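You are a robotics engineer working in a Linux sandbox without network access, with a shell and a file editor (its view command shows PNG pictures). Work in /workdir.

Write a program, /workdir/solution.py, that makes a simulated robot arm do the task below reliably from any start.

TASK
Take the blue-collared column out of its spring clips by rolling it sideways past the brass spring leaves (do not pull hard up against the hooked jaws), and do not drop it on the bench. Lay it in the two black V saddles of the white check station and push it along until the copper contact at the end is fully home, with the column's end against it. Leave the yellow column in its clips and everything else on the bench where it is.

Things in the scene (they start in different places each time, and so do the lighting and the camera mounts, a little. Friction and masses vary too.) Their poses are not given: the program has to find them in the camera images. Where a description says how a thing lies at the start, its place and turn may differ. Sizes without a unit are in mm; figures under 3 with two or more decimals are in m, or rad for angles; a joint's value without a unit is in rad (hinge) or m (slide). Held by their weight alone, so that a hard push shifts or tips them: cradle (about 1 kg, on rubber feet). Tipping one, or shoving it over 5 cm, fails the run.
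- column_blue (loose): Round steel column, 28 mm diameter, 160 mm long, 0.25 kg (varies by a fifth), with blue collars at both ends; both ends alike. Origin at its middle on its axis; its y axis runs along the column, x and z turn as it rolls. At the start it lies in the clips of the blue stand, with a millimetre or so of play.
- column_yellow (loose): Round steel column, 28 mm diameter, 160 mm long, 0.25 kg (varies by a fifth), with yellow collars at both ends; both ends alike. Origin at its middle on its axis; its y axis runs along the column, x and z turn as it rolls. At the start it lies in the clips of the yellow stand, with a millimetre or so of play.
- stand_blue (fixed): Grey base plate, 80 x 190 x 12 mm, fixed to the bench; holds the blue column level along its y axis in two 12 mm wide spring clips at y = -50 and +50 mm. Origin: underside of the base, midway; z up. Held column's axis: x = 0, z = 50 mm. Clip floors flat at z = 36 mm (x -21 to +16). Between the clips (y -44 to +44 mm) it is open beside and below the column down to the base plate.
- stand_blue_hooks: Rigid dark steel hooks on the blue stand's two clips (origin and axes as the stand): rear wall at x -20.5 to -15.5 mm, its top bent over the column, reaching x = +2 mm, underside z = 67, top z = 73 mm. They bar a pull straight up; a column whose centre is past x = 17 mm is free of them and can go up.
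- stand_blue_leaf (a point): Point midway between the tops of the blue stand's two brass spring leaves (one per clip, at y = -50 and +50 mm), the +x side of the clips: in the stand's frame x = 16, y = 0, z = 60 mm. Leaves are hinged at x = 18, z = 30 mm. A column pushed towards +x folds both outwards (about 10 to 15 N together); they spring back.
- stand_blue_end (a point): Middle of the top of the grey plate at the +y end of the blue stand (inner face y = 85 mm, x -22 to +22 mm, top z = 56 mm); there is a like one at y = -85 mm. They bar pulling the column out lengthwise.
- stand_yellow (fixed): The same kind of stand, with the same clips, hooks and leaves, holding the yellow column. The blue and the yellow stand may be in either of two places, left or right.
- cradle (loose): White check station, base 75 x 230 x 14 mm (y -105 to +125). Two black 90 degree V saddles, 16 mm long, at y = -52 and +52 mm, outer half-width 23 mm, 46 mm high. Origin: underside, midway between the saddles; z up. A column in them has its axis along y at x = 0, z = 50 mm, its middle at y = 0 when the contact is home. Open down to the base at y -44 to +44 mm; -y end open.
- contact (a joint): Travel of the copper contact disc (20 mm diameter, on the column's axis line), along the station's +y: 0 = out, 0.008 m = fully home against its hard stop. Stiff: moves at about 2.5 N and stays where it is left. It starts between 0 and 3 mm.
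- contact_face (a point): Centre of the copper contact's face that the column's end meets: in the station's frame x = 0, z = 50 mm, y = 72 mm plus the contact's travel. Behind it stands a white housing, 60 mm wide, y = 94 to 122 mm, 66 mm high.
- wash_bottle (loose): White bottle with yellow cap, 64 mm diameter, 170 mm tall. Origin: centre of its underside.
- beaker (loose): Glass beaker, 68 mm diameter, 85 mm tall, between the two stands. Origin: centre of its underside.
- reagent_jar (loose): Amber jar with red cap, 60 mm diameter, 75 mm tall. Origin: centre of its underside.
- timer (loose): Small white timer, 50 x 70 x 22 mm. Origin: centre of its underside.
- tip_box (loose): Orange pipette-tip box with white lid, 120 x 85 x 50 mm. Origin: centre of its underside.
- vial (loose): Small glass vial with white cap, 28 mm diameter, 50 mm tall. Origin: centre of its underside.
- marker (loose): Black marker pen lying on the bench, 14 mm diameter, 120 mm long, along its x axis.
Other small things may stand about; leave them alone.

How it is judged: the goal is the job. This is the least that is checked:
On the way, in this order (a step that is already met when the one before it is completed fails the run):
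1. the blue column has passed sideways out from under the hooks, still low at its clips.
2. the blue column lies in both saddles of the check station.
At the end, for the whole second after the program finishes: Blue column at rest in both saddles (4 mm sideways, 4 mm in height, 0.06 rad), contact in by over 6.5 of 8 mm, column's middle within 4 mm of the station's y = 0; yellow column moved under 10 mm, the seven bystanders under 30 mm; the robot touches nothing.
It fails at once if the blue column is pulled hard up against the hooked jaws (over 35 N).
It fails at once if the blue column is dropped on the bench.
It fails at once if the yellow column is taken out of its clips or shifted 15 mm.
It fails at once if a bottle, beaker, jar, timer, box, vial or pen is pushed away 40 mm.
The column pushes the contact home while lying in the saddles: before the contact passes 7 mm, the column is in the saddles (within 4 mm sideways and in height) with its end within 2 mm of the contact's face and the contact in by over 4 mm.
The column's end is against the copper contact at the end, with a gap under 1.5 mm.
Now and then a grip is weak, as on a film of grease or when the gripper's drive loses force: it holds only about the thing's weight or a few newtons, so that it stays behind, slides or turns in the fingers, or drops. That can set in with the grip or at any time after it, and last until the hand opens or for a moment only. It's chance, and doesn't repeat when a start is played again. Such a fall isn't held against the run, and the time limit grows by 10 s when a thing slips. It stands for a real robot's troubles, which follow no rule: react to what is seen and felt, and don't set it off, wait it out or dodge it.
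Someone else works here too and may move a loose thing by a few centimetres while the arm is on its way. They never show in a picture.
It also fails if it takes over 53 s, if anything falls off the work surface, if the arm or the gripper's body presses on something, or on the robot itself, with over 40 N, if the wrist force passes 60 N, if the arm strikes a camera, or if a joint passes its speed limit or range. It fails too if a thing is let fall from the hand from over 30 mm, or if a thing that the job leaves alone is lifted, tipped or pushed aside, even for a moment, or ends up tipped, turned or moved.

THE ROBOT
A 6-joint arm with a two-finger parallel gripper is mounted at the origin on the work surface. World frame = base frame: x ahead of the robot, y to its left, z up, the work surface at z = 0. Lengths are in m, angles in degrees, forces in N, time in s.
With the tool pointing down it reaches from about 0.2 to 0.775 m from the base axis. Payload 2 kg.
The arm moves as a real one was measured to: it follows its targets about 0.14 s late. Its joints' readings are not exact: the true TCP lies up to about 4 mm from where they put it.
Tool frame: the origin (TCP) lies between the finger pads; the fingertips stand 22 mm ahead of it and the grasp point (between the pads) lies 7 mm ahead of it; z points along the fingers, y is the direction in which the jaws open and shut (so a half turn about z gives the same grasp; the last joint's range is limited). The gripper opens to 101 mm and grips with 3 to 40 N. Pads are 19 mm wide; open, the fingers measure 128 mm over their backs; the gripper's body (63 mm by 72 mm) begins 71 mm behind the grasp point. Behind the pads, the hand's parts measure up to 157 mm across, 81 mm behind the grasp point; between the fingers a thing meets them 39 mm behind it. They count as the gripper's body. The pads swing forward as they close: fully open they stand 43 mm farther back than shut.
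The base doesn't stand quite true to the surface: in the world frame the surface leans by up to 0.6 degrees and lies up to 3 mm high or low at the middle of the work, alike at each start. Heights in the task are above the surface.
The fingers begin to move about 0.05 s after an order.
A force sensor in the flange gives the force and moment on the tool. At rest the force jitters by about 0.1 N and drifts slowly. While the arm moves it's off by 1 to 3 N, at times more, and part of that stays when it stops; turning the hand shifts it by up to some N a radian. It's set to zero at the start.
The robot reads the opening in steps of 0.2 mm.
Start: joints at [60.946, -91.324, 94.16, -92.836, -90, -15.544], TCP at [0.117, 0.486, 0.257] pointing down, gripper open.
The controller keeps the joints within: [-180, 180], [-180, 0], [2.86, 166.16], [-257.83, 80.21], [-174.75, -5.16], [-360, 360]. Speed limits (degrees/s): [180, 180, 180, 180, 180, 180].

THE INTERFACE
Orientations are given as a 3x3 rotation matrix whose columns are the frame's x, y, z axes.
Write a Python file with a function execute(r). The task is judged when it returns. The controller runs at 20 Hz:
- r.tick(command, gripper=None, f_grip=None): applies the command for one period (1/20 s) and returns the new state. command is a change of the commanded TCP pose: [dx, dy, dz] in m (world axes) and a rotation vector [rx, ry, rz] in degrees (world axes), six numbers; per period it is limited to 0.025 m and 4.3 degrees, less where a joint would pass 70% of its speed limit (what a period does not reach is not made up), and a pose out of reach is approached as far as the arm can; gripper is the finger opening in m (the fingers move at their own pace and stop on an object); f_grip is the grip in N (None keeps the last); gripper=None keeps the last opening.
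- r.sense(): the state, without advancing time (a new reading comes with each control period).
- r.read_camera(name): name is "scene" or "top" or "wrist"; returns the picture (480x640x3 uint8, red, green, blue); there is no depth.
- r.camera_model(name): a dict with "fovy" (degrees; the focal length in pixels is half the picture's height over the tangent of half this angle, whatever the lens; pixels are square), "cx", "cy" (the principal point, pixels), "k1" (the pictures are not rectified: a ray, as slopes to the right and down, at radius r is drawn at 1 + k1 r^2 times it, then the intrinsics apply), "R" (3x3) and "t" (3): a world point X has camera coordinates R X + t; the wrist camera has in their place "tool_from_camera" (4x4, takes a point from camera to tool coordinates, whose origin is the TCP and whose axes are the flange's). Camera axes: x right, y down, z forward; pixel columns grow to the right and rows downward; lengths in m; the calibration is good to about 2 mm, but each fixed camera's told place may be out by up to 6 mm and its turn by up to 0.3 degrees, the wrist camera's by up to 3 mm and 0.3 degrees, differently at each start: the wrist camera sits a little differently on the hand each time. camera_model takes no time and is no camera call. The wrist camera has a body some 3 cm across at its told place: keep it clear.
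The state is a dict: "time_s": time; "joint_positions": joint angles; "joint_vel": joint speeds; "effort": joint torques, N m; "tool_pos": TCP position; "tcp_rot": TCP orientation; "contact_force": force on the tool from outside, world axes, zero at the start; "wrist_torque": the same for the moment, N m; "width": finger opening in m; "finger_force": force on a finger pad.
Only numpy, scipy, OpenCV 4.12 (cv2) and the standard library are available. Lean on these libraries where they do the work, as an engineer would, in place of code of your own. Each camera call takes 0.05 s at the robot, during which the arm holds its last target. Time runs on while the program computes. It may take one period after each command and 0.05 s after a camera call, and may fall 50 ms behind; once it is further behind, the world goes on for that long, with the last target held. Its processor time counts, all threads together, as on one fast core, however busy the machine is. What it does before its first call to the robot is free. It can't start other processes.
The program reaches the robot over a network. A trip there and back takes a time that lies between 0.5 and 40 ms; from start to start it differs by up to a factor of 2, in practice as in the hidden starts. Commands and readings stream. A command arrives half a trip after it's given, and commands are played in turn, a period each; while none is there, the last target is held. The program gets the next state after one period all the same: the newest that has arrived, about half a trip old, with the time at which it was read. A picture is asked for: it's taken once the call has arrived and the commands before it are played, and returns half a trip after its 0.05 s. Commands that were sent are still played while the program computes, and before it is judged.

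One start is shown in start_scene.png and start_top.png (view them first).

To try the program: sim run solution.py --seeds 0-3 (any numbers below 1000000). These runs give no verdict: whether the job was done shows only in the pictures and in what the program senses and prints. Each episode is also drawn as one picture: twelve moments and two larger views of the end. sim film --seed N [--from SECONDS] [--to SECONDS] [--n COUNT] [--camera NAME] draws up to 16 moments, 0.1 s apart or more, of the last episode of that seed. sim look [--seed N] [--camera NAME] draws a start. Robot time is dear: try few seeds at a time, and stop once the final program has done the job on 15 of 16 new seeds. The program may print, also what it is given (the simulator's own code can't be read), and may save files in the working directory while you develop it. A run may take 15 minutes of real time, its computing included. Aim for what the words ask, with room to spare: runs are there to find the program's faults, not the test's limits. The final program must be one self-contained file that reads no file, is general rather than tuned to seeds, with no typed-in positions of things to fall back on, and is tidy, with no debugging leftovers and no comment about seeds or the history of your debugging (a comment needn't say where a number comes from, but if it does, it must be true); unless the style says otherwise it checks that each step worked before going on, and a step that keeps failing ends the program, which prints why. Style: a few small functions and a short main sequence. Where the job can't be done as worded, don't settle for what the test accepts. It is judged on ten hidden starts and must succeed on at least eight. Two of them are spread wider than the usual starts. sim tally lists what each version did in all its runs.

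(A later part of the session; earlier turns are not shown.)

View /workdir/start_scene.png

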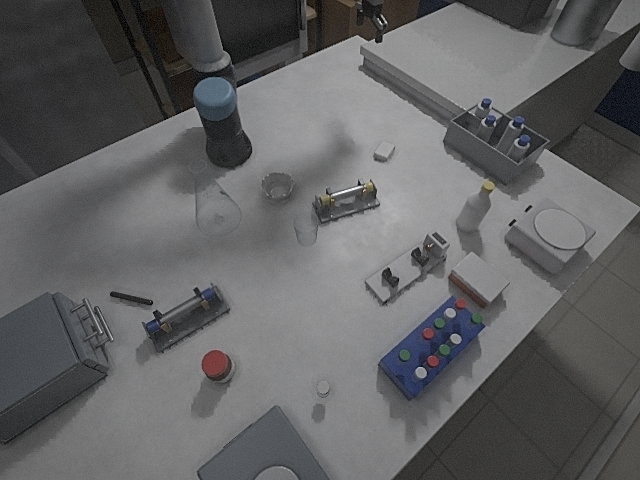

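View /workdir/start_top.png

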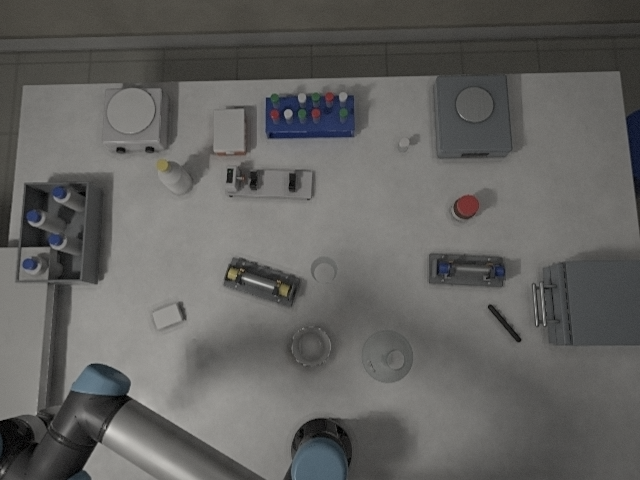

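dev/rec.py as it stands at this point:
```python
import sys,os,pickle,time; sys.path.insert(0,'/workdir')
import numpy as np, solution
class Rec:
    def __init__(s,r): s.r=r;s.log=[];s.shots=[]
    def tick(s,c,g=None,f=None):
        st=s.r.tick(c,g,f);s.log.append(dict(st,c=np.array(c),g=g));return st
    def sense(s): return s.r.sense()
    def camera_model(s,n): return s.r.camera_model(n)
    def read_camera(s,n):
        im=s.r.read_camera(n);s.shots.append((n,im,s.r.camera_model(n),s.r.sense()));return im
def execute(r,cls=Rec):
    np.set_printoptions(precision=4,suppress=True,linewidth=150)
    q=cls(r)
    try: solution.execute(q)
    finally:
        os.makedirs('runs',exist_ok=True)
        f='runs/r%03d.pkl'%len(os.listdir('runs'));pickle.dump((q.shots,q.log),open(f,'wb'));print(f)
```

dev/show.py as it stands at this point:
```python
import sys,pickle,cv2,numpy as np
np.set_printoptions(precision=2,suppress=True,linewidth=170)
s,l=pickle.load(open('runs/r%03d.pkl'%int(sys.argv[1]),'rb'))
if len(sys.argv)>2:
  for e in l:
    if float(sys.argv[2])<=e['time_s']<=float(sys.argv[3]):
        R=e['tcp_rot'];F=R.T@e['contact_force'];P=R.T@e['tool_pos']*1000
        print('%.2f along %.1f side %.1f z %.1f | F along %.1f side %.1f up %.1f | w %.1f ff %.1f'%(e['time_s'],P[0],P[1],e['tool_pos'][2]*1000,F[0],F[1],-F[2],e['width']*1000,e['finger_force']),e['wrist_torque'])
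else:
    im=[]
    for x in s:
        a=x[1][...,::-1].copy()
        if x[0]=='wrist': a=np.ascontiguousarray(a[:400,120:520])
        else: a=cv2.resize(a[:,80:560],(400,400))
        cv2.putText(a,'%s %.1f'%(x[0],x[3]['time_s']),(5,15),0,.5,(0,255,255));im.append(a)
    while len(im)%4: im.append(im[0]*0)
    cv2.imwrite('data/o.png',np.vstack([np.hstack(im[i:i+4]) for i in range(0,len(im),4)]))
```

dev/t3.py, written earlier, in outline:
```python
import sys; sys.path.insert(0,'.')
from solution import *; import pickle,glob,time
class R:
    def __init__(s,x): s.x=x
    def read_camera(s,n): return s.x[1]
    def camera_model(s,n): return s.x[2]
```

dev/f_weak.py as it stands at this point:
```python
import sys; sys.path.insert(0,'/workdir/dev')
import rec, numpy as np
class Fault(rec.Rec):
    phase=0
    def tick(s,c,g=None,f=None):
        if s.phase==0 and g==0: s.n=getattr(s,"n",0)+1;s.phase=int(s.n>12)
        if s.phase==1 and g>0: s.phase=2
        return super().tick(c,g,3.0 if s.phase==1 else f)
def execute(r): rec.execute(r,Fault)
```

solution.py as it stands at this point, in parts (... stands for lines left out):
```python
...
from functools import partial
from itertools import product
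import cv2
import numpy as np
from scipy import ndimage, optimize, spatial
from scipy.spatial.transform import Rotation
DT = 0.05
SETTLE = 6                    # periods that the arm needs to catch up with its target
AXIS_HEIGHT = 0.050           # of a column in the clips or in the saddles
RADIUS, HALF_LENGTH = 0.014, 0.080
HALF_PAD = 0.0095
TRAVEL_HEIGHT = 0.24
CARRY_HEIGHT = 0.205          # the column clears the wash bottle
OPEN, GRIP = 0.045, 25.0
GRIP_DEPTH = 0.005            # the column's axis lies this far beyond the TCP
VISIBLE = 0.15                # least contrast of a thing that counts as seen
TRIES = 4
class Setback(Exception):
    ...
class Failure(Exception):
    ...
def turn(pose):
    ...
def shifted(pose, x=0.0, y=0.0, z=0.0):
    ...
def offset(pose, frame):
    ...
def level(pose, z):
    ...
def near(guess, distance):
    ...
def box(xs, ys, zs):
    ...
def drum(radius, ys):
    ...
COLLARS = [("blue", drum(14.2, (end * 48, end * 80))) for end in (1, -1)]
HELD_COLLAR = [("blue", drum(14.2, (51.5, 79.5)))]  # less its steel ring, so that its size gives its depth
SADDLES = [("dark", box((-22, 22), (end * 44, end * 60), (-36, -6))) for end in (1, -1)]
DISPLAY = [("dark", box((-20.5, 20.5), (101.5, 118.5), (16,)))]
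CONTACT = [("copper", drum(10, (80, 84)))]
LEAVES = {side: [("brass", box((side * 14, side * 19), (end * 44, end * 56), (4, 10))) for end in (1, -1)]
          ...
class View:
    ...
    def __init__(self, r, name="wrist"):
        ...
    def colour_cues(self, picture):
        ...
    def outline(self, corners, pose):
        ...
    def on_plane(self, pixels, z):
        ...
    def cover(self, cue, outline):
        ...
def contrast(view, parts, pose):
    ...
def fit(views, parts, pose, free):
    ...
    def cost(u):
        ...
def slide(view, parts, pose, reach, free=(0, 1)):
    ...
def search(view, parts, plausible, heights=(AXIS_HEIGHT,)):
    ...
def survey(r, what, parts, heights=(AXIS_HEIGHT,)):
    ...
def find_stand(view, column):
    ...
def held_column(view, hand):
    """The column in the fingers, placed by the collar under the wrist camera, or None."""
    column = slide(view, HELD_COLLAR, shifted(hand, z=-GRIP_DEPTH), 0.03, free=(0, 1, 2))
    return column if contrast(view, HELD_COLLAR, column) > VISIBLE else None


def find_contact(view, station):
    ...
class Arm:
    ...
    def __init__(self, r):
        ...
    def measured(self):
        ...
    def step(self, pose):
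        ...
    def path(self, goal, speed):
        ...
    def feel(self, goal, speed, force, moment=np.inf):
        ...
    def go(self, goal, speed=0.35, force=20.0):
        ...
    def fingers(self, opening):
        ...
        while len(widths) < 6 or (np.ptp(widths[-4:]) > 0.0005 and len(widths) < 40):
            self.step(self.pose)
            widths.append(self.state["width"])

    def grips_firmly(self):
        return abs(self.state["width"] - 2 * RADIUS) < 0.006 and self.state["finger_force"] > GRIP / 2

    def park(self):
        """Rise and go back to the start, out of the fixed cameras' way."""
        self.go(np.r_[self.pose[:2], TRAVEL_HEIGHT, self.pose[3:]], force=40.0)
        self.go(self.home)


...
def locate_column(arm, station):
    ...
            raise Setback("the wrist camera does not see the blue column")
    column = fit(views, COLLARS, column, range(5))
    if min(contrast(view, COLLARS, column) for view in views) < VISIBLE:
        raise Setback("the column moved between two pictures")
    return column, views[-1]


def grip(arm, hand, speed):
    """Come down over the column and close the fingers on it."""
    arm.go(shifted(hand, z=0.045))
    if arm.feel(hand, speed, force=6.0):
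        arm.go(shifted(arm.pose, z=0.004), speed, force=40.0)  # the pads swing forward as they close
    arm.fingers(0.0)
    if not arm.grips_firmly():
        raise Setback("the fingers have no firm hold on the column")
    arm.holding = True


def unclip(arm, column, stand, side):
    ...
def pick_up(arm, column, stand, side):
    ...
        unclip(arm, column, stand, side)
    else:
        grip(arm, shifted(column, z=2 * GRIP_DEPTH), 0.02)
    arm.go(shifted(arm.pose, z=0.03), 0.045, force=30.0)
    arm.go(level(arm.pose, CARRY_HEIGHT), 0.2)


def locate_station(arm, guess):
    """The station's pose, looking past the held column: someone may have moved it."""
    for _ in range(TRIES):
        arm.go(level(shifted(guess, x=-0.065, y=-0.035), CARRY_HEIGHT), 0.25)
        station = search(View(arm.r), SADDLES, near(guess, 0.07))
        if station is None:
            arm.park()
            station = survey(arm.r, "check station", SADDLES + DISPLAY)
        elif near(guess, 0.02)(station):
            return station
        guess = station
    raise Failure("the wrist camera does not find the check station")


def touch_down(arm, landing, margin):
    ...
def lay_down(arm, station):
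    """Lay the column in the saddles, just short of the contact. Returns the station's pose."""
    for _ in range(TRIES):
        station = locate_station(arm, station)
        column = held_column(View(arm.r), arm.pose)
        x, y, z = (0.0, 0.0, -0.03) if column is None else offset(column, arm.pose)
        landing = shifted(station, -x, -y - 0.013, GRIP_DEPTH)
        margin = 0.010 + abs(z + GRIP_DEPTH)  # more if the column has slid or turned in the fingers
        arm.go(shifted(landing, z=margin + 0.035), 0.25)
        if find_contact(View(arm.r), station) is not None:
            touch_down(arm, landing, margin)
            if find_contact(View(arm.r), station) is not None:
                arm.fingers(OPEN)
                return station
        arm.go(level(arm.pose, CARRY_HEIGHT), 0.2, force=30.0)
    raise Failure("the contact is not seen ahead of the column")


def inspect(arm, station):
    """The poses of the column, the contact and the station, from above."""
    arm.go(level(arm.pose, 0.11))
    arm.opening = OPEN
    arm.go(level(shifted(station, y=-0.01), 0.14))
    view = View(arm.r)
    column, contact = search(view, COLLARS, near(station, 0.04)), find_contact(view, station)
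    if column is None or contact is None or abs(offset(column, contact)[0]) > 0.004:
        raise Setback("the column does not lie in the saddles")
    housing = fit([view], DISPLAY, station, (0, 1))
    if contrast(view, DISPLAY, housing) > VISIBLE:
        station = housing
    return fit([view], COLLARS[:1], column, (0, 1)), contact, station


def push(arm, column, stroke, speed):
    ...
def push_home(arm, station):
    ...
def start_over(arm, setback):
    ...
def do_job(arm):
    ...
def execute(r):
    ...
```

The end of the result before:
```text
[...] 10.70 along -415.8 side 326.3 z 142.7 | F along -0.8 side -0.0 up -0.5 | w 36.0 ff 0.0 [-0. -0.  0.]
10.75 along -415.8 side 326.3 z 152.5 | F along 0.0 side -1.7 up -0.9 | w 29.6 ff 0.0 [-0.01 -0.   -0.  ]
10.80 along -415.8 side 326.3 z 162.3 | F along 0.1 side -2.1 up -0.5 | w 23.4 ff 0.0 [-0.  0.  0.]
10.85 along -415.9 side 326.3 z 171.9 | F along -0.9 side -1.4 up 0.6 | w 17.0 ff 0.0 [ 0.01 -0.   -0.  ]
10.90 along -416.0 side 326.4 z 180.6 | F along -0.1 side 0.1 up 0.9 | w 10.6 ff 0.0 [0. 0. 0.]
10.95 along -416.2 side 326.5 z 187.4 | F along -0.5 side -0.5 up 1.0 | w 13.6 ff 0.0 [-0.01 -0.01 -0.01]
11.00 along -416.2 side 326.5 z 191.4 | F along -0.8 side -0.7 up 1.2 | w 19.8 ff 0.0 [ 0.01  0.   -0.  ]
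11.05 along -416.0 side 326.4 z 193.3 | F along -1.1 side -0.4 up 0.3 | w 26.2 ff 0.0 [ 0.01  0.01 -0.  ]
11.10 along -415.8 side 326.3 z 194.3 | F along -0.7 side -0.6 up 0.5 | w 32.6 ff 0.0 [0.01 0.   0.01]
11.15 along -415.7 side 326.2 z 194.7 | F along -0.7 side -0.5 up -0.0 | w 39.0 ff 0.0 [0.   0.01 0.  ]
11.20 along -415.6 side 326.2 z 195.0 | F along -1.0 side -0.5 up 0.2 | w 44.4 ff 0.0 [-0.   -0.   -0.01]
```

```bash
cd /workdir; python3 - <<'E'
import pickle,glob,numpy as np
np.set_printoptions(precision=1,suppress=True)
for f in sorted(glob.glob('runs/*.pkl')):
    s,l=pickle.load(open(f,'rb'))
    i=next(k for k,e in enumerate(l) if e['g']==0)
    t=[x[3]['time_s'] for x in s if x[3]['time_s']>l[i]['time_s']][0]
    j=max(k for k,e in enumerate(l) if e['time_s']<t)
    F=lambda a,b:np.mean([e['contact_force'] for e in l[a:b]],0)
    d=F(j-1,j+1)-F(i-2,i);z0=l[j]['tool_pos'][2]
    up=np.array([e['contact_force'][2]-F(i-2,i)[2] for e in l[j:j+22]])
    print(f,'up %.1f side %.1f | closed %.1f | lift'%(d[2],np.hypot(*d[:2]),F(i+5,i+7)[2]-F(i-2,i)[2]),up[3::2])
E
```

```text
runs/r000.pkl up 8.5 side 11.1 | closed 3.1 | lift [ 5.8  1.5 -2.  -1.2  0.1 -3.6 -2.3 -2.8 -2.8 -2.9]
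runs/r001.pkl up 8.9 side 10.5 | closed 2.9 | lift [ 6.5 -1.5 -2.2 -0.5  0.4 -2.3 -3.2 -2.9 -3.3 -3.2]
runs/r002.pkl up 7.7 side 11.3 | closed 1.6 | lift [ 5.1  0.8 -2.4 -0.7 -0.7 -3.2 -2.9 -2.7 -2.7 -2.9]
runs/r003.pkl up 8.3 side 9.8 | closed 1.8 | lift [ 6.4  1.9 -1.4  0.2  0.5 -2.4 -2.1 -1.9 -2.1 -2.3]
runs/r004.pkl up 8.3 side 10.7 | closed 2.0 | lift [ 8.4  8.2  8.2  7.8  8.   6.3 -1.7 -1.   0.1 -0. ]
runs/r005.pkl up 8.6 side 10.8 | closed 2.7 | lift [ 6.7  2.3 -1.3 -0.6  0.2 -2.3 -2.8 -2.  -2.8 -2.7]
runs/r006.pkl up 9.0 side 10.7 | closed 2.5 | lift [ 6.3  3.1 -1.8 -0.5  0.3  1.1 -2.6 -2.4 -2.9 -2.8]
runs/r007.pkl up 8.3 side 9.6 | closed 2.9 | lift [ 6.7 -1.4 -0.3  0.5  0.7  0.8 -2.5 -1.9 -2.  -2.4]
runs/r008.pkl up 8.2 side 10.1 | closed 3.2 | lift [ 5.4  2.1 -1.9 -1.4 -1.2 -0.7 -3.9 -4.  -3.7 -3.6]
runs/r009.pkl up 8.0 side 10.8 | closed 1.9 | lift [ 5.3 -0.4 -2.2 -1.1 -0.3 -0.4 -3.2 -3.4 -3.4 -3.4]
runs/r010.pkl up 8.2 side 10.8 | closed 2.1 | lift [ 6.   3.4 -2.1 -1.1  0.6  0.3 -2.8 -2.4 -2.7 -3.2]
runs/r011.pkl up 8.6 side 9.2 | closed 1.9 | lift [ 6.  -1.2 -0.7 -0.6  0.4  1.  -2.8 -2.7 -2.4 -2.5]
runs/r012.pkl up 9.5 side 11.7 | closed 1.1 | lift [ 6.9  2.7 -2.2 -0.9  0.1  0.6  0.  -3.5  1.5  1.3]
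runs/r013.pkl up 8.6 side 9.8 | closed 3.0 | lift [ 6.2 -1.5 -1.  -0.6  0.   0.2 -3.6 -2.9 -3.3 -3.2]
runs/r014.pkl up 9.3 side 10.3 | closed 2.9 | lift [ 6.6  1.9 -1.6  0.2  0.7  0.9 -2.6 -1.8 -2.3 -2.5]
runs/r015.pkl up 8.9 side 10.4 | closed 2.5 | lift [ 6.4 -1.6 -0.7 -0.3 -0.7  0.3 -2.9 -3.4 -3.5 -3.7]
runs/r016.pkl up 2.6 side 10.1 | closed 0.8 | lift [ 2.8  2.7  2.5  2.4  2.6  2.4  2.7  1.  -0.9 -0.5]
runs/r017.pkl up 8.9 side 11.5 | closed 1.2 | lift [ 6.2  2.8 -1.9 -0.6  0.1 -0.3 -0.1  0.6  0.6  0.5]
runs/r018.pkl up 8.9 side 11.4 | closed 3.1 | lift [ 6.8  3.2 -1.4 -0.7  0.9  0.8 -2.  -1.8 -2.1 -2.4]
runs/r019.pkl up 2.4 side 9.9 | closed 2.5 | lift [ 2.1  0.7  0.1 -0.3 -0.6 -1.4 -3.6 -2.4 -2.1 -1.6]
runs/r020.pkl up 8.0 side 10.1 | closed 3.0 | lift [ 5.5 -2.  -1.8 -0.7  0.2 -0.7  0.1  0.8  0.3 -0.3]
runs/r021.pkl up 8.9 side 8.2 | closed 2.7 | lift [ 7.1 -0.7 -0.5 -0.4 -0.6  1.2 -3.  -2.5 -3.  -2.9]
```

```bash
cd /workdir; python3 - <<'E'
s=open('solution.py').read()
def rep(a,b,n=1):
    global s
    assert s.count(a)==n,a
    s=s.replace(a,b)
a=s.index('def grip(arm');b=s.index('def locate_station')
s=s[:a]+'''def reach_down(arm, hand, speed):
    """Bring the open fingers down around the column."""
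    arm.go(shifted(hand, z=0.045))
    if arm.feel(hand, speed, force=6.0):
        arm.go(shifted(arm.pose, z=0.004), speed, force=40.0)  # the pads swing forward as they close


def pass_leaves(arm, stand, side):
    """Take the gripped column sideways; True once it is seen to be clear of the hooks."""
    out = side * offset(arm.pose, stand)[0]
    for _ in range(2):
        arm.go(shifted(arm.pose, x=side * (0.025 - out), z=0.0005), 0.025, force=35.0)
        column = held_column(View(arm.r), arm.pose)
        if column is None or not arm.grips_firmly():
            return False
        out = side * offset(column, stand)[0]
        if out > 0.020:
            return True
    return False


def unclip(arm, column, stand, side):
    """Take the column out from under the hooks, and put it back for a new grip if it is held weakly."""
    start = level(shifted(column, x=side * 0.001), column[2] + GRIP_DEPTH)
    reach_down(arm, start, 0.05)
    for _ in range(TRIES):
        idle = arm.load[0, 2]
        # The folded leaves press the column up with about 8 N, which a slippery grip cannot bear.
        if arm.grip() and pass_leaves(arm, stand, side) and arm.load[0, 2] - idle > 5.5:
            return
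        print("Weak grip at the clips: gripping again.")
        arm.fingers(2 * RADIUS + 0.004)
        arm.go(start, 0.025, force=25.0)
        arm.fingers(OPEN)
    raise Failure("the column does not come out of its clips in a firm grip")


def pick_up(arm, column, stand, side):
    """Lift the column out of its clips, or from wherever it lies after a slip."""
    if all(abs(offset(column, stand)) < 0.02):
        unclip(arm, column, stand, side)
    else:
        reach_down(arm, shifted(column, z=2 * GRIP_DEPTH), 0.02)
        if not arm.grip():
            raise Setback("the fingers have no firm hold on the column")
    arm.go(shifted(arm.pose, z=0.03), 0.045, force=30.0)
    arm.go(level(arm.pose, CARRY_HEIGHT), 0.2)


'''+s[b:]
rep('''    def park(self):''','''    def grip(self):
        """Close the fingers; True if they hold the column firmly."""
        self.fingers(0.0)
        self.holding = self.grips_firmly()
        return self.holding

    def park(self):''')
open('solution.py','w').write(s)
E
cat > dev/f_false.py <<'E'
import sys; sys.path.insert(0,'/workdir/dev')
import rec, solution
real=solution.pass_leaves;n=[0]
def f(*a):
    n[0]+=1
    return real(*a) and n[0]>1
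solution.pass_leaves=f
def execute(r): rec.execute(r)
E
sim run dev/f_weak.py --seeds 219; sim run dev/f_false.py --seeds 17; python3 dev/show.py 23 7 13 | awk 'NR%3==0'; sim film --seed 17 --from 7.5 --to 13 --n 12 --camera wrist
```

```text
seed 219: ran (31.42 s, 0.7 s of it while the program computed)
  peaks (forces smoothed over 0.04 s; joint_speed as a share of its limit): {'wrist_N': 13.95, 'joint_speed': 0.5}; upsets: ['cradle was moved 19 mm at 16.1 s']
  printed:
    Weak grip at the clips: gripping again.
    Seen: the contact 8.0 mm from home, the column 1.8 mm from it.
    Seen: the contact 0.0 mm from home, the column 0.5 mm from it.
    Done: the column lies in the saddles and the contact is home.
    runs/r022.pkl
seed 219 drawn, picture: /workdir/pics/film_26_219.png
1 run
seed 17: ran (30.02 s, 0.56 s of it while the program computed)
  peaks (forces smoothed over 0.04 s; joint_speed as a share of its limit): {'wrist_N': 16.66, 'joint_speed': 0.32}
  printed:
    Weak grip at the clips: gripping again.
    Seen: the contact 7.1 mm from home, the column 6.4 mm from it.
    Seen: the contact -0.0 mm from home, the column 0.6 mm from it.
    Done: the column lies in the saddles and the contact is home.
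    runs/r023.pkl
seed 17 drawn, picture: /workdir/pics/film_27_17.png
1 run
7.10 along 276.8 side 434.7 z 58.7 | F along 0.0 side -13.3 up 7.4 | w 27.0 ff 22.3 [ 0.34  3.88 -0.02]
7.25 along 276.9 side 438.0 z 58.8 | F along -0.3 side -11.6 up 9.6 | w 27.0 ff 22.4 [ 0.26  3.39 -0.03]
7.40 along 276.9 side 439.0 z 58.9 | F along 0.1 side -11.3 up 9.3 | w 27.0 ff 22.4 [ 0.26  3.28 -0.03]
7.62 along 276.8 side 439.2 z 58.9 | F along -0.1 side -6.3 up 2.0 | w 31.0 ff 3.1 [ 0.12  1.78 -0.02]
7.77 along 276.7 side 439.0 z 58.5 | F along 0.2 side -6.5 up -0.2 | w 32.0 ff 3.0 [ 0.23  1.78 -0.02]
7.92 along 276.7 side 438.8 z 58.5 | F along 0.2 side -6.5 up -0.5 | w 32.0 ff 2.9 [ 0.24  1.7  -0.01]
8.07 along 276.7 side 436.8 z 58.5 | F along -0.0 side -5.2 up -0.3 | w 32.0 ff 2.5 [ 0.26  1.49 -0.03]
8.22 along 276.7 side 433.5 z 58.4 | F along -0.1 side -4.4 up -0.7 | w 32.0 ff 2.1 [ 0.14  1.27 -0.01]
8.37 along 276.7 side 430.0 z 58.4 | F along -0.4 side -3.8 up -1.0 | w 32.0 ff 2.0 [ 0.11  1.21 -0.01]
8.52 along 276.7 side 426.4 z 58.3 | F along -0.3 side -3.5 up -0.8 | w 32.0 ff 1.8 [ 0.08  1.08 -0.01]
8.67 along 276.7 side 423.0 z 58.3 | F along -0.3 side -3.1 up -0.4 | w 32.0 ff 1.2 [ 0.01  0.75 -0.  ]
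8.82 along 276.8 side 419.7 z 58.4 | F along 0.8 side -0.9 up 0.1 | w 32.0 ff 0.2 [-0.01  0.09  0.01]
8.97 along 276.8 side 416.8 z 58.5 | F along -0.1 side -0.4 up -0.3 | w 32.0 ff 0.0 [ 0.01  0.03 -0.01]
9.12 along 276.8 side 416.0 z 58.4 | F along -0.3 side 0.1 up 0.0 | w 32.0 ff 0.0 [ 0.    0.01 -0.  ]
9.27 along 276.8 side 415.9 z 58.4 | F along -0.0 side -0.0 up 0.1 | w 36.0 ff 0.0 [-0.01 -0.   -0.01]
9.42 along 276.8 side 415.9 z 58.4 | F along -0.0 side -0.1 up 0.1 | w 45.0 ff 0.0 [-0.  0. -0.]
9.57 along 276.8 side 415.9 z 58.4 | F along 0.0 side 0.0 up 0.0 | w 45.0 ff 0.0 [-0.   -0.01 -0.  ]
9.72 along 276.8 side 415.8 z 58.4 | F along -0.3 side -2.8 up -0.1 | w 28.4 ff 0.4 [ 0.1   0.51 -0.01]
9.87 along 276.8 side 416.0 z 58.6 | F along -0.4 side -0.4 up 2.4 | w 27.0 ff 22.1 [-0.09  0.13  0.01]
10.02 along 276.8 side 416.1 z 58.6 | F along -0.9 side -2.1 up 3.5 | w 27.0 ff 22.2 [-0.13  0.57  0.  ]
10.17 along 276.8 side 418.0 z 58.6 | F along -0.1 side -4.6 up 4.9 | w 27.0 ff 22.3 [ 0.04  1.19 -0.01]
10.32 along 276.8 side 421.1 z 58.6 | F along -0.1 side -7.1 up 5.9 | w 27.0 ff 22.4 [0.05 1.92 0.  ]
10.47 along 276.8 side 424.4 z 58.6 | F along -0.9 side -9.5 up 7.6 | w 27.0 ff 22.6 [ 0.17  2.8  -0.02]
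10.62 along 276.8 side 427.7 z 58.6 | F along -0.5 side -11.7 up 9.4 | w 27.0 ff 22.8 [ 0.25  3.59 -0.03]
10.77 along 276.8 side 431.1 z 58.6 | F along 0.1 side -13.6 up 10.0 | w 27.0 ff 22.9 [ 0.3   4.09 -0.02]
10.92 along 276.8 side 434.7 z 58.6 | F along -0.4 side -12.9 up 7.9 | w 27.0 ff 22.7 [ 0.34  3.86 -0.04]
11.07 along 276.8 side 438.0 z 58.8 | F along 0.4 side -11.0 up 9.5 | w 27.0 ff 22.8 [ 0.26  3.37 -0.01]
11.22 along 276.9 side 438.9 z 58.9 | F along 0.1 side -10.7 up 9.4 | w 27.0 ff 22.8 [ 0.25  3.26 -0.02]
11.43 along 276.8 side 439.0 z 59.1 | F along -0.3 side -10.3 up 8.3 | w 27.0 ff 22.7 [ 0.28  3.07 -0.02]
11.58 along 276.8 side 439.0 z 62.7 | F along -0.6 side -7.9 up 2.9 | w 27.0 ff 22.2 [ 0.19  2.24 -0.01]
11.73 along 276.7 side 438.8 z 68.4 | F along -0.7 side -6.4 up -0.8 | w 26.8 ff 22.9 [ 0.15  1.8  -0.02]
11.88 along 276.7 side 439.3 z 75.1 | F along -0.2 side -3.3 up 0.2 | w 26.8 ff 23.0 [ 0.09  1.15 -0.01]
12.03 along 276.8 side 439.6 z 81.7 | F along -0.6 side -2.0 up 1.6 | w 26.8 ff 23.1 [ 0.04  0.5  -0.01]
12.18 along 276.8 side 439.8 z 87.1 | F along -0.3 side -0.5 up -2.4 | w 26.8 ff 22.8 [ 0.   -0.03 -0.01]
12.33 along 276.7 side 439.7 z 88.5 | F along -0.1 side -0.2 up -2.2 | w 26.8 ff 22.8 [ 0.01 -0.02 -0.01]
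12.48 along 276.7 side 439.6 z 89.0 | F along 0.1 side -0.7 up -2.9 | w 26.8 ff 22.8 [ 0.   -0.02  0.  ]
12.63 along 276.6 side 439.4 z 95.9 | F along -0.7 side -0.6 up -3.6 | w 26.8 ff 22.8 [ 0.01 -0.03 -0.01]
12.78 along 276.7 side 439.5 z 115.9 | F along 0.4 side -0.2 up -2.4 | w 26.8 ff 22.8 [ 0.02 -0.02 -0.01]
12.93 along 276.8 side 439.9 z 143.6 | F along 0.3 side -1.4 up -2.2 | w 26.8 ff 22.8 [ 0.   -0.02 -0.  ]
picture: /workdir/pics/part_1_17.png
```

```bash
cd /workdir; python3 dev/show.py 22; cat > dev/t11.py <<'E'
import sys; sys.path.insert(0,'dev')
from t3 import *
np.set_printoptions(precision=1)
for f in sorted(glob.glob('runs/*.pkl'))[int(sys.argv[1]):]:
    s,l=pickle.load(open(f,'rb'))
    w=[x for x in s if x[0]=='wrist']
    I=[i for i,x in enumerate(w) if x[3]['width']<.03 and x[3]['tool_pos'][2]>.16]
    if not I: continue
    i=I[-1];x=w[i];v=V(x);al=x[3]['tcp_rot'][:,0];h=np.r_[x[3]['tool_pos'],np.arctan2(-al[0],al[1]),0];st=search(v,SADDLES,near(shifted(h,.06,.03),.07))
    o='%s t %.1f held %s'%(f,x[3]['time_s'],offset(held_column(v,h),h)*1000)
    for x in w[i:i+4]:
        v=V(x);c=slide(v,CONTACT,shifted(st,y=-.003),.012);d=slide(v,DISPLAY,st,.012);o+=' | c %s d %s'%(offset(c,st)[:2]*1000,offset(d,st)[:2]*1000)
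    print(o)
E
python3 dev/t11.py 6
```

View /workdir/data/o.png

View /workdir/pics/part_1_17.png

```text
runs/r006.pkl t 11.8 held [-2.1 -1.5 -8.5] | c [-0.2 -5.2] d [0.  0.3] | c [ 0.6 -5. ] d [0.9 0.6] | c [ 0.9 -5. ] d [1.  0.6] | c [ 0.2 -5. ] d [ 0.4 -0.3]
runs/r007.pkl t 13.4 held [-0.5 -2.3 -6.9] | c [-0.2 -6.4] d [-0.5  1.2] | c [-0.1 -6.3] d [-0.4  1.8] | c [-0.1 -6.3] d [-0.3  1.4] | c [-0.5 -6.3] d [-0.9  0.7]
runs/r008.pkl t 12.0 held [-1.7 -2.  -7.8] | c [ 0.1 -6.6] d [0.3 1.5] | c [-0.  -6.3] d [-0.3  2.2] | c [-0.1 -6.3] d [-0.3  2.3] | c [-0.5 -6.5] d [-0.3  1.1]
runs/r009.pkl t 11.9 held [-0.3 -1.6 -7.2] | c [-0.  -7.1] d [0.1 1.4] | c [-0.2 -7.1] d [-0.4  1.9] | c [-0.3 -7.1] d [-0.3  2. ] | c [-0.5 -7.3] d [-0.7  0.9]
runs/r010.pkl t 12.1 held [-2.5 -1.1 -8.4] | c [-1.  -7.5] d [ -5.2 -58.4] | c [-1.8 -7.4] d [-2.1  1.3] | c [-1.9 -7.5] d [-2.2  1.3] | c [-1.9 -7.6] d [-2.1  0.5]
runs/r011.pkl t 13.9 held [-0.6 -2.8 -8.5] | c [-0.5 -4.7] d [-0.3  1.6] | c [-1.  -5.1] d [-1.1  1.8] | c [-0.9 -5.1] d [-1.1  1.7] | c [-1.1 -5.2] d [-1.4  1. ]
runs/r012.pkl t 11.6 held [ -3.1  -1.4 -12.9] | c [-0.7 -4.8] d [-0.4  0.9] | c [ 0.1 -4.6] d [-0.1  1.5] | c [ 0.1 -4.6] d [-0.   1.5] | c [-0.5 -4.6] d [-0.7  0.7]
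runs/r013.pkl t 26.1 held [-0.6 -2.3 -5.4] | c [-1.1 -7.5] d [-0.9  0.6] | c [-1.2 -7.3] d [-1.4  0.9] | c [-1.4 -7.3] d [-1.7  0.7] | c [-1.4 -7.3] d [-1.6 -0.1]
runs/r014.pkl t 27.6 held [-2.5 -4.1 -6.7] | c [-0.1 -4.9] d [-0.2  1.3] | c [-0.9 -4.8] d [-0.9  1.8] | c [-0.6 -4.8] d [-0.4 10.8] | c [-1.  -4.9] d [-1.2  1. ]
runs/r015.pkl t 30.4 held [ 0.  -3.5 -6.5] | c [-0.3 -4.8] d [-0.2  1.8] | c [-1.  -5.2] d [-1.3  1.6] | c [-1.1 -5.3] d [-1.1  1.6] | c [-1.2 -5.2] d [-1.4  1. ]
runs/r016.pkl t 13.9 held [ -1.1  -1.7 -23.8] | c [-0.2 -5.5] d [0.  0.1] | c [-0.2 -5.3] d [-0.4  1.1] | c [ 0.  -5.4] d [-0.1  1.2] | c [-0.7 -5.4] d [-0.7  0.3]
runs/r017.pkl t 11.4 held [ -3.7  -0.6 -16.1] | c [-0.2 -5. ] d [-0.3  1.2] | c [-0.6 -4.3] d [-0.9  2.3] | c [-0.6 -4.1] d [-0.5  2.5] | c [-1.1 -4.6] d [-1.   1.3]
runs/r018.pkl t 13.9 held [-2.3 -2.1 -8.1] | c [-0.5 -6.9] d [-0.4  1.3] | c [-1.2 -6.8] d [-1.4  4.8] | c [-1.4 -6.7] d [-1.3  2.4] | c [-1.4 -6.9] d [-1.6  0.9]
runs/r019.pkl t 27.8 held [-1.6 -2.3 -6.7] | c [-0.1 -5.7] d [-0.1  1.4] | c [-0.5 -5.9] d [-0.9  1.8] | c [-0.7 -5.9] d [-0.8  1.7] | c [-1.  -5.9] d [-0.9  1.1]
runs/r021.pkl t 24.4 held [ 1.  -2.3 -6.7] | c [ 0.1 -5.6] d [-0.1  1.6] | c [-1.2 -5.7] d [-1.3  2. ] | c [-1.  -5.9] d [-1.   1.9] | c [-1.  -5.7] d [-1.1  1.3]
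runs/r022.pkl t 17.0 held [ -0.9  -5.1 -10. ] | c [-0.3 -7.2] d [-0.4  0.7] | c [-0.9 -7.2] d [-0.9  1.3] | c [-0.8 -7.2] d [-1.   1.5] | c [-1.2 -7.4] d [-1.3  0.6]
runs/r023.pkl t 15.5 held [-2.  -2.4 -8. ] | c [-0.5 -5.6] d [-0.4  1.8] | c [-1.5 -5.2] d [-1.6  2.6] | c [-1.6 -5.2] d [-1.5  2.5] | c [-1.6 -5.3] d [-1.7  1.8]
```

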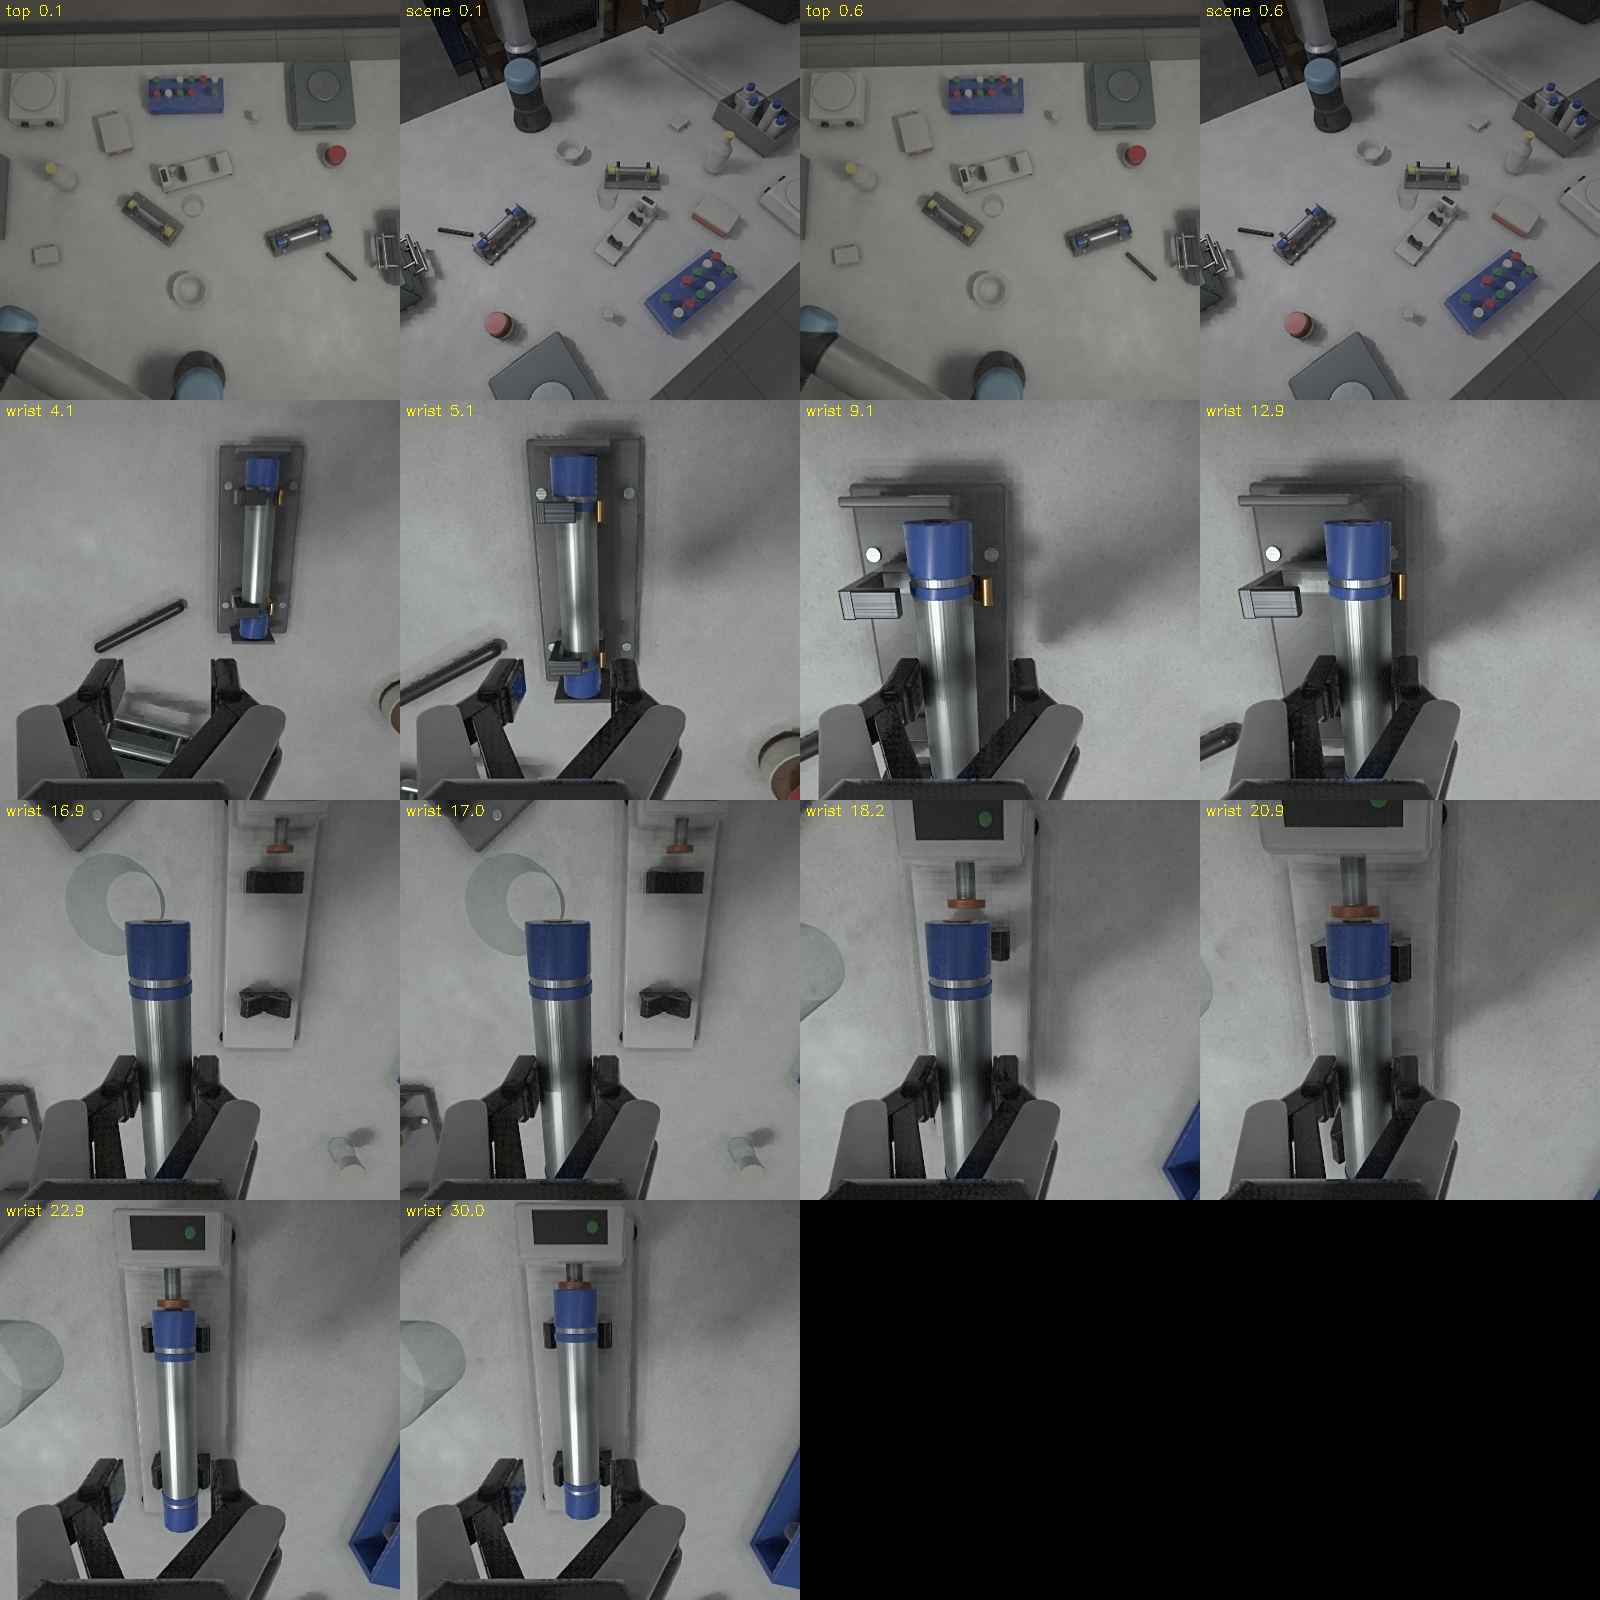

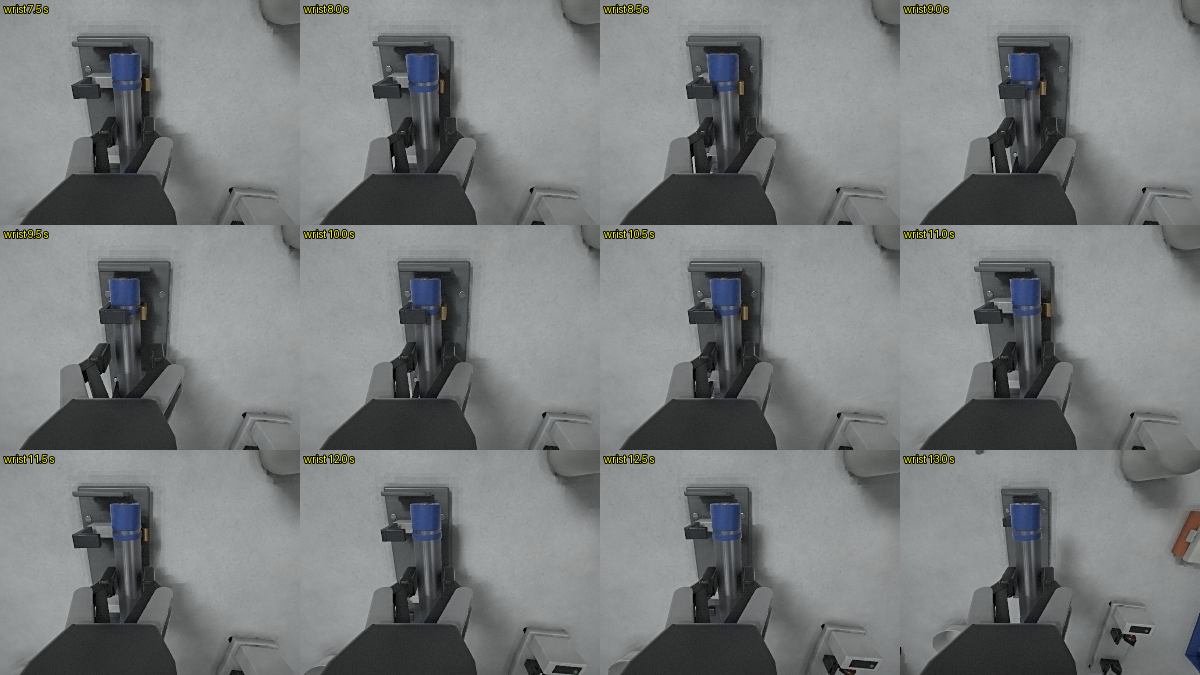

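```bash
cd /workdir; python3 - <<'E'
s=open('solution.py').read()
def rep(a,b,n=1):
    global s
    assert s.count(a)==n,a
    s=s.replace(a,b)
rep('''    return column if contrast(view, HELD_COLLAR, column) > VISIBLE else None
''','''    return fit([view], COLLARS[:1], column, (0, 1)) if contrast(view, HELD_COLLAR, column) > VISIBLE else None
''')
rep('''        landing = shifted(station, -x, -y - 0.013, GRIP_DEPTH)
''','')
rep('''        arm.go(shifted(landing, z=margin + 0.035), 0.25)
        if find_contact(View(arm.r), station) is not None:
            touch_down(arm, landing, margin)
''','''        arm.go(shifted(station, -x, -y - 0.012, margin + 0.04), 0.25)
        contact = find_contact(View(arm.r), station)
        if contact is not None:
            touch_down(arm, shifted(contact, -x, -y - 0.005, GRIP_DEPTH), margin)
''')
rep('if contrast(view, DISPLAY, housing) > VISIBLE:','if contrast(view, DISPLAY, housing) > VISIBLE and near(station, 0.015)(housing):')
open('solution.py','w').write(s)
E
python3 dev/t11.py 6 | cut -c1-50; sed -n 175,290p solution.py; awk 'length>115' solution.py
```

```text
runs/r006.pkl t 11.8 held [-2.1 -0.5 -8.5] | c [-0
runs/r007.pkl t 13.4 held [-0.6 -1.4 -6.9] | c [-0
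runs/r008.pkl t 12.0 held [-1.7 -1.  -7.8] | c [ 0
runs/r009.pkl t 11.9 held [-0.4 -0.5 -7.2] | c [-0
runs/r010.pkl t 12.1 held [-2.5 -0.6 -8.4] | c [-1
runs/r011.pkl t 13.9 held [-0.7 -1.8 -8.5] | c [-0
runs/r012.pkl t 11.6 held [ -3.1  -0.7 -12.9] | c 
runs/r013.pkl t 26.1 held [-0.6 -0.7 -5.4] | c [-1
runs/r014.pkl t 27.6 held [-2.6 -2.4 -6.7] | c [-0
runs/r015.pkl t 30.4 held [ 0.  -1.2 -6.5] | c [-0
runs/r016.pkl t 13.9 held [ -1.1  -0.5 -23.8] | c 
runs/r017.pkl t 11.4 held [ -3.7   0.3 -16.1] | c 
runs/r018.pkl t 13.9 held [-2.3 -1.3 -8.1] | c [-0
runs/r019.pkl t 27.8 held [-1.6 -1.  -6.7] | c [-0
runs/r021.pkl t 24.4 held [ 1.  -1.3 -6.7] | c [ 0
runs/r022.pkl t 17.0 held [ -0.9  -3.8 -10. ] | c 
runs/r023.pkl t 15.5 held [-1.9 -1.4 -8. ] | c [-0
        pairs = np.argwhere(abs(spatial.distance.cdist(spots, spots) - spacing) < 0.022)
        poses += [np.r_[(a + b) / 2, z, np.arctan2(b[0] - a[0], a[1] - b[1]), 0] for a, b in spots[pairs]]
    score = partial(contrast, view, parts)
    poses = sorted(filter(plausible, poses), key=score)[-3:]
    best = max((fit([view], parts, pose, (0, 1, 3)) for pose in poses), key=score, default=None)
    return best if best is not None and score(best) > VISIBLE else None


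def survey(r, what, parts, heights=(AXIS_HEIGHT,)):
    """A rough pose within the arm's reach. Both fixed cameras vote, as glare can mislead either."""
    views = [View(r, "top"), View(r, "scene")]
    poses = [search(view, parts, lambda p: p[0] > 0.18 and np.hypot(*p[:2]) < 0.79, heights) for view in views]
    poses = [pose for pose in poses if pose is not None]
    if not poses:
        raise Setback(f"the {what} is not to be seen within reach")
    if near(poses[0], 0.03)(poses[-1]):
        return poses[0]
    return max(poses, key=lambda pose: sum(contrast(view, parts, fit([view], parts, pose, (0, 1))) for view in views))


def find_stand(view, column):
    """The stand's pose, and the way (+1 or -1) along its x axis in which the brass leaves stand."""
    stand = level(column, column[2])
    lead = contrast(view, LEAVES[1], stand) - contrast(view, LEAVES[-1], stand)
    if abs(lead) < 0.04:
        raise Setback("cannot tell the leaves from the hooks")
    return stand, np.sign(lead)


def held_column(view, hand):
    """The column in the fingers, placed by the collar under the wrist camera, or None."""
    column = slide(view, HELD_COLLAR, shifted(hand, z=-GRIP_DEPTH), 0.03, free=(0, 1, 2))
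    return fit([view], COLLARS[:1], column, (0, 1)) if contrast(view, HELD_COLLAR, column) > VISIBLE else None


def find_contact(view, station):
    """The contact's pose, or None if it is not where the station's pose puts it."""
    contact = slide(view, CONTACT, shifted(station, y=-0.003), 0.01)
    seen = contrast(view, CONTACT, contact) > VISIBLE and abs(offset(contact, station)[0]) < 0.005
    return contact if seen else None


# ---------------------------------------------------------------- motion

class Arm:
    """Keeps the hand's commanded pose, and watches the wrist's load and the grip."""

    def __init__(self, r):
        self.r = r
        self.state = r.sense()
        self.pose = self.home = self.measured()
        self.load = np.zeros((2, 3))  # force and moment, smoothed
        self.opening, self.holding = OPEN, False

    def measured(self):
        x, y, z = self.state["tcp_rot"][:, 0]
        return np.r_[self.state["tool_pos"], np.arctan2(-x, y), np.arcsin(z)]

    def step(self, pose):
        spin = (turn(pose) * turn(self.pose).inv()).as_rotvec(degrees=True)
        self.state = self.r.tick(np.r_[(pose - self.pose)[:3], spin], self.opening, GRIP)
        self.pose = pose
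        self.load = (self.load + [self.state["contact_force"], self.state["wrist_torque"]]) / 2

    def path(self, goal, speed):
        """A pose per period: a straight line with soft ends, kept off the robot's base."""
        if np.linalg.norm((self.measured() - self.pose)[:3]) > 0.004:  # the controller cut a move short
            self.pose = self.measured()
        span = goal - self.pose
        span[3] = (span[3] + np.pi) % (2 * np.pi) - np.pi
        seconds = max(np.linalg.norm(span[:3]) / speed, np.linalg.norm(span[3:]) / 1.0)
        rates = np.convolve(np.ones(int(seconds / DT) + 1), np.ones(int(speed / DT) + 2))
        poses = self.pose + np.outer(np.cumsum(np.r_[rates, np.zeros(SETTLE)]) / rates.sum(), span)
        radii = np.hypot(poses[:, :1], poses[:, 1:2])
        poses[:, :2] *= np.maximum(1, min(0.36, radii[0, 0], radii[-1, 0]) / radii)
        return poses

    def feel(self, goal, speed, force, moment=np.inf):
        """Move to the goal. If the load changes by `force` N or `moment` N m, stop and return True."""
        before = self.load
        for pose in self.path(goal, speed):
            self.step(pose)
            if self.holding and self.state["width"] < 1.5 * RADIUS:
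                self.holding = False
                raise Setback("the column slipped out of the fingers")
            if any(np.linalg.norm(self.load - before, axis=1) > (force, moment)):
                here = self.measured()
                for _ in range(SETTLE):
                    self.step(np.r_[here[:3], pose[3:]])
                return True
        return False

    def go(self, goal, speed=0.35, force=20.0):
        if self.feel(goal, speed, force):
            raise Setback("the hand met something in its way")

    def fingers(self, opening):
        """Open or close the fingers and wait until they are at rest."""
        self.opening, self.holding = opening, False
        widths = []
        while len(widths) < 6 or (np.ptp(widths[-4:]) > 0.0005 and len(widths) < 40):
            self.step(self.pose)
            widths.append(self.state["width"])

    def grips_firmly(self):
        return abs(self.state["width"] - 2 * RADIUS) < 0.006 and self.state["finger_force"] > GRIP / 2

    def grip(self):
        """Close the fingers; True if they hold the column firmly."""
        self.fingers(0.0)
        self.holding = self.grips_firmly()
        return self.holding

    def park(self):
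        """Rise and go back to the start, out of the fixed cameras' way."""
        self.go(np.r_[self.pose[:2], TRAVEL_HEIGHT, self.pose[3:]], force=40.0)
    return max(poses, key=lambda pose: sum(contrast(view, parts, fit([view], parts, pose, (0, 1))) for view in views))
```

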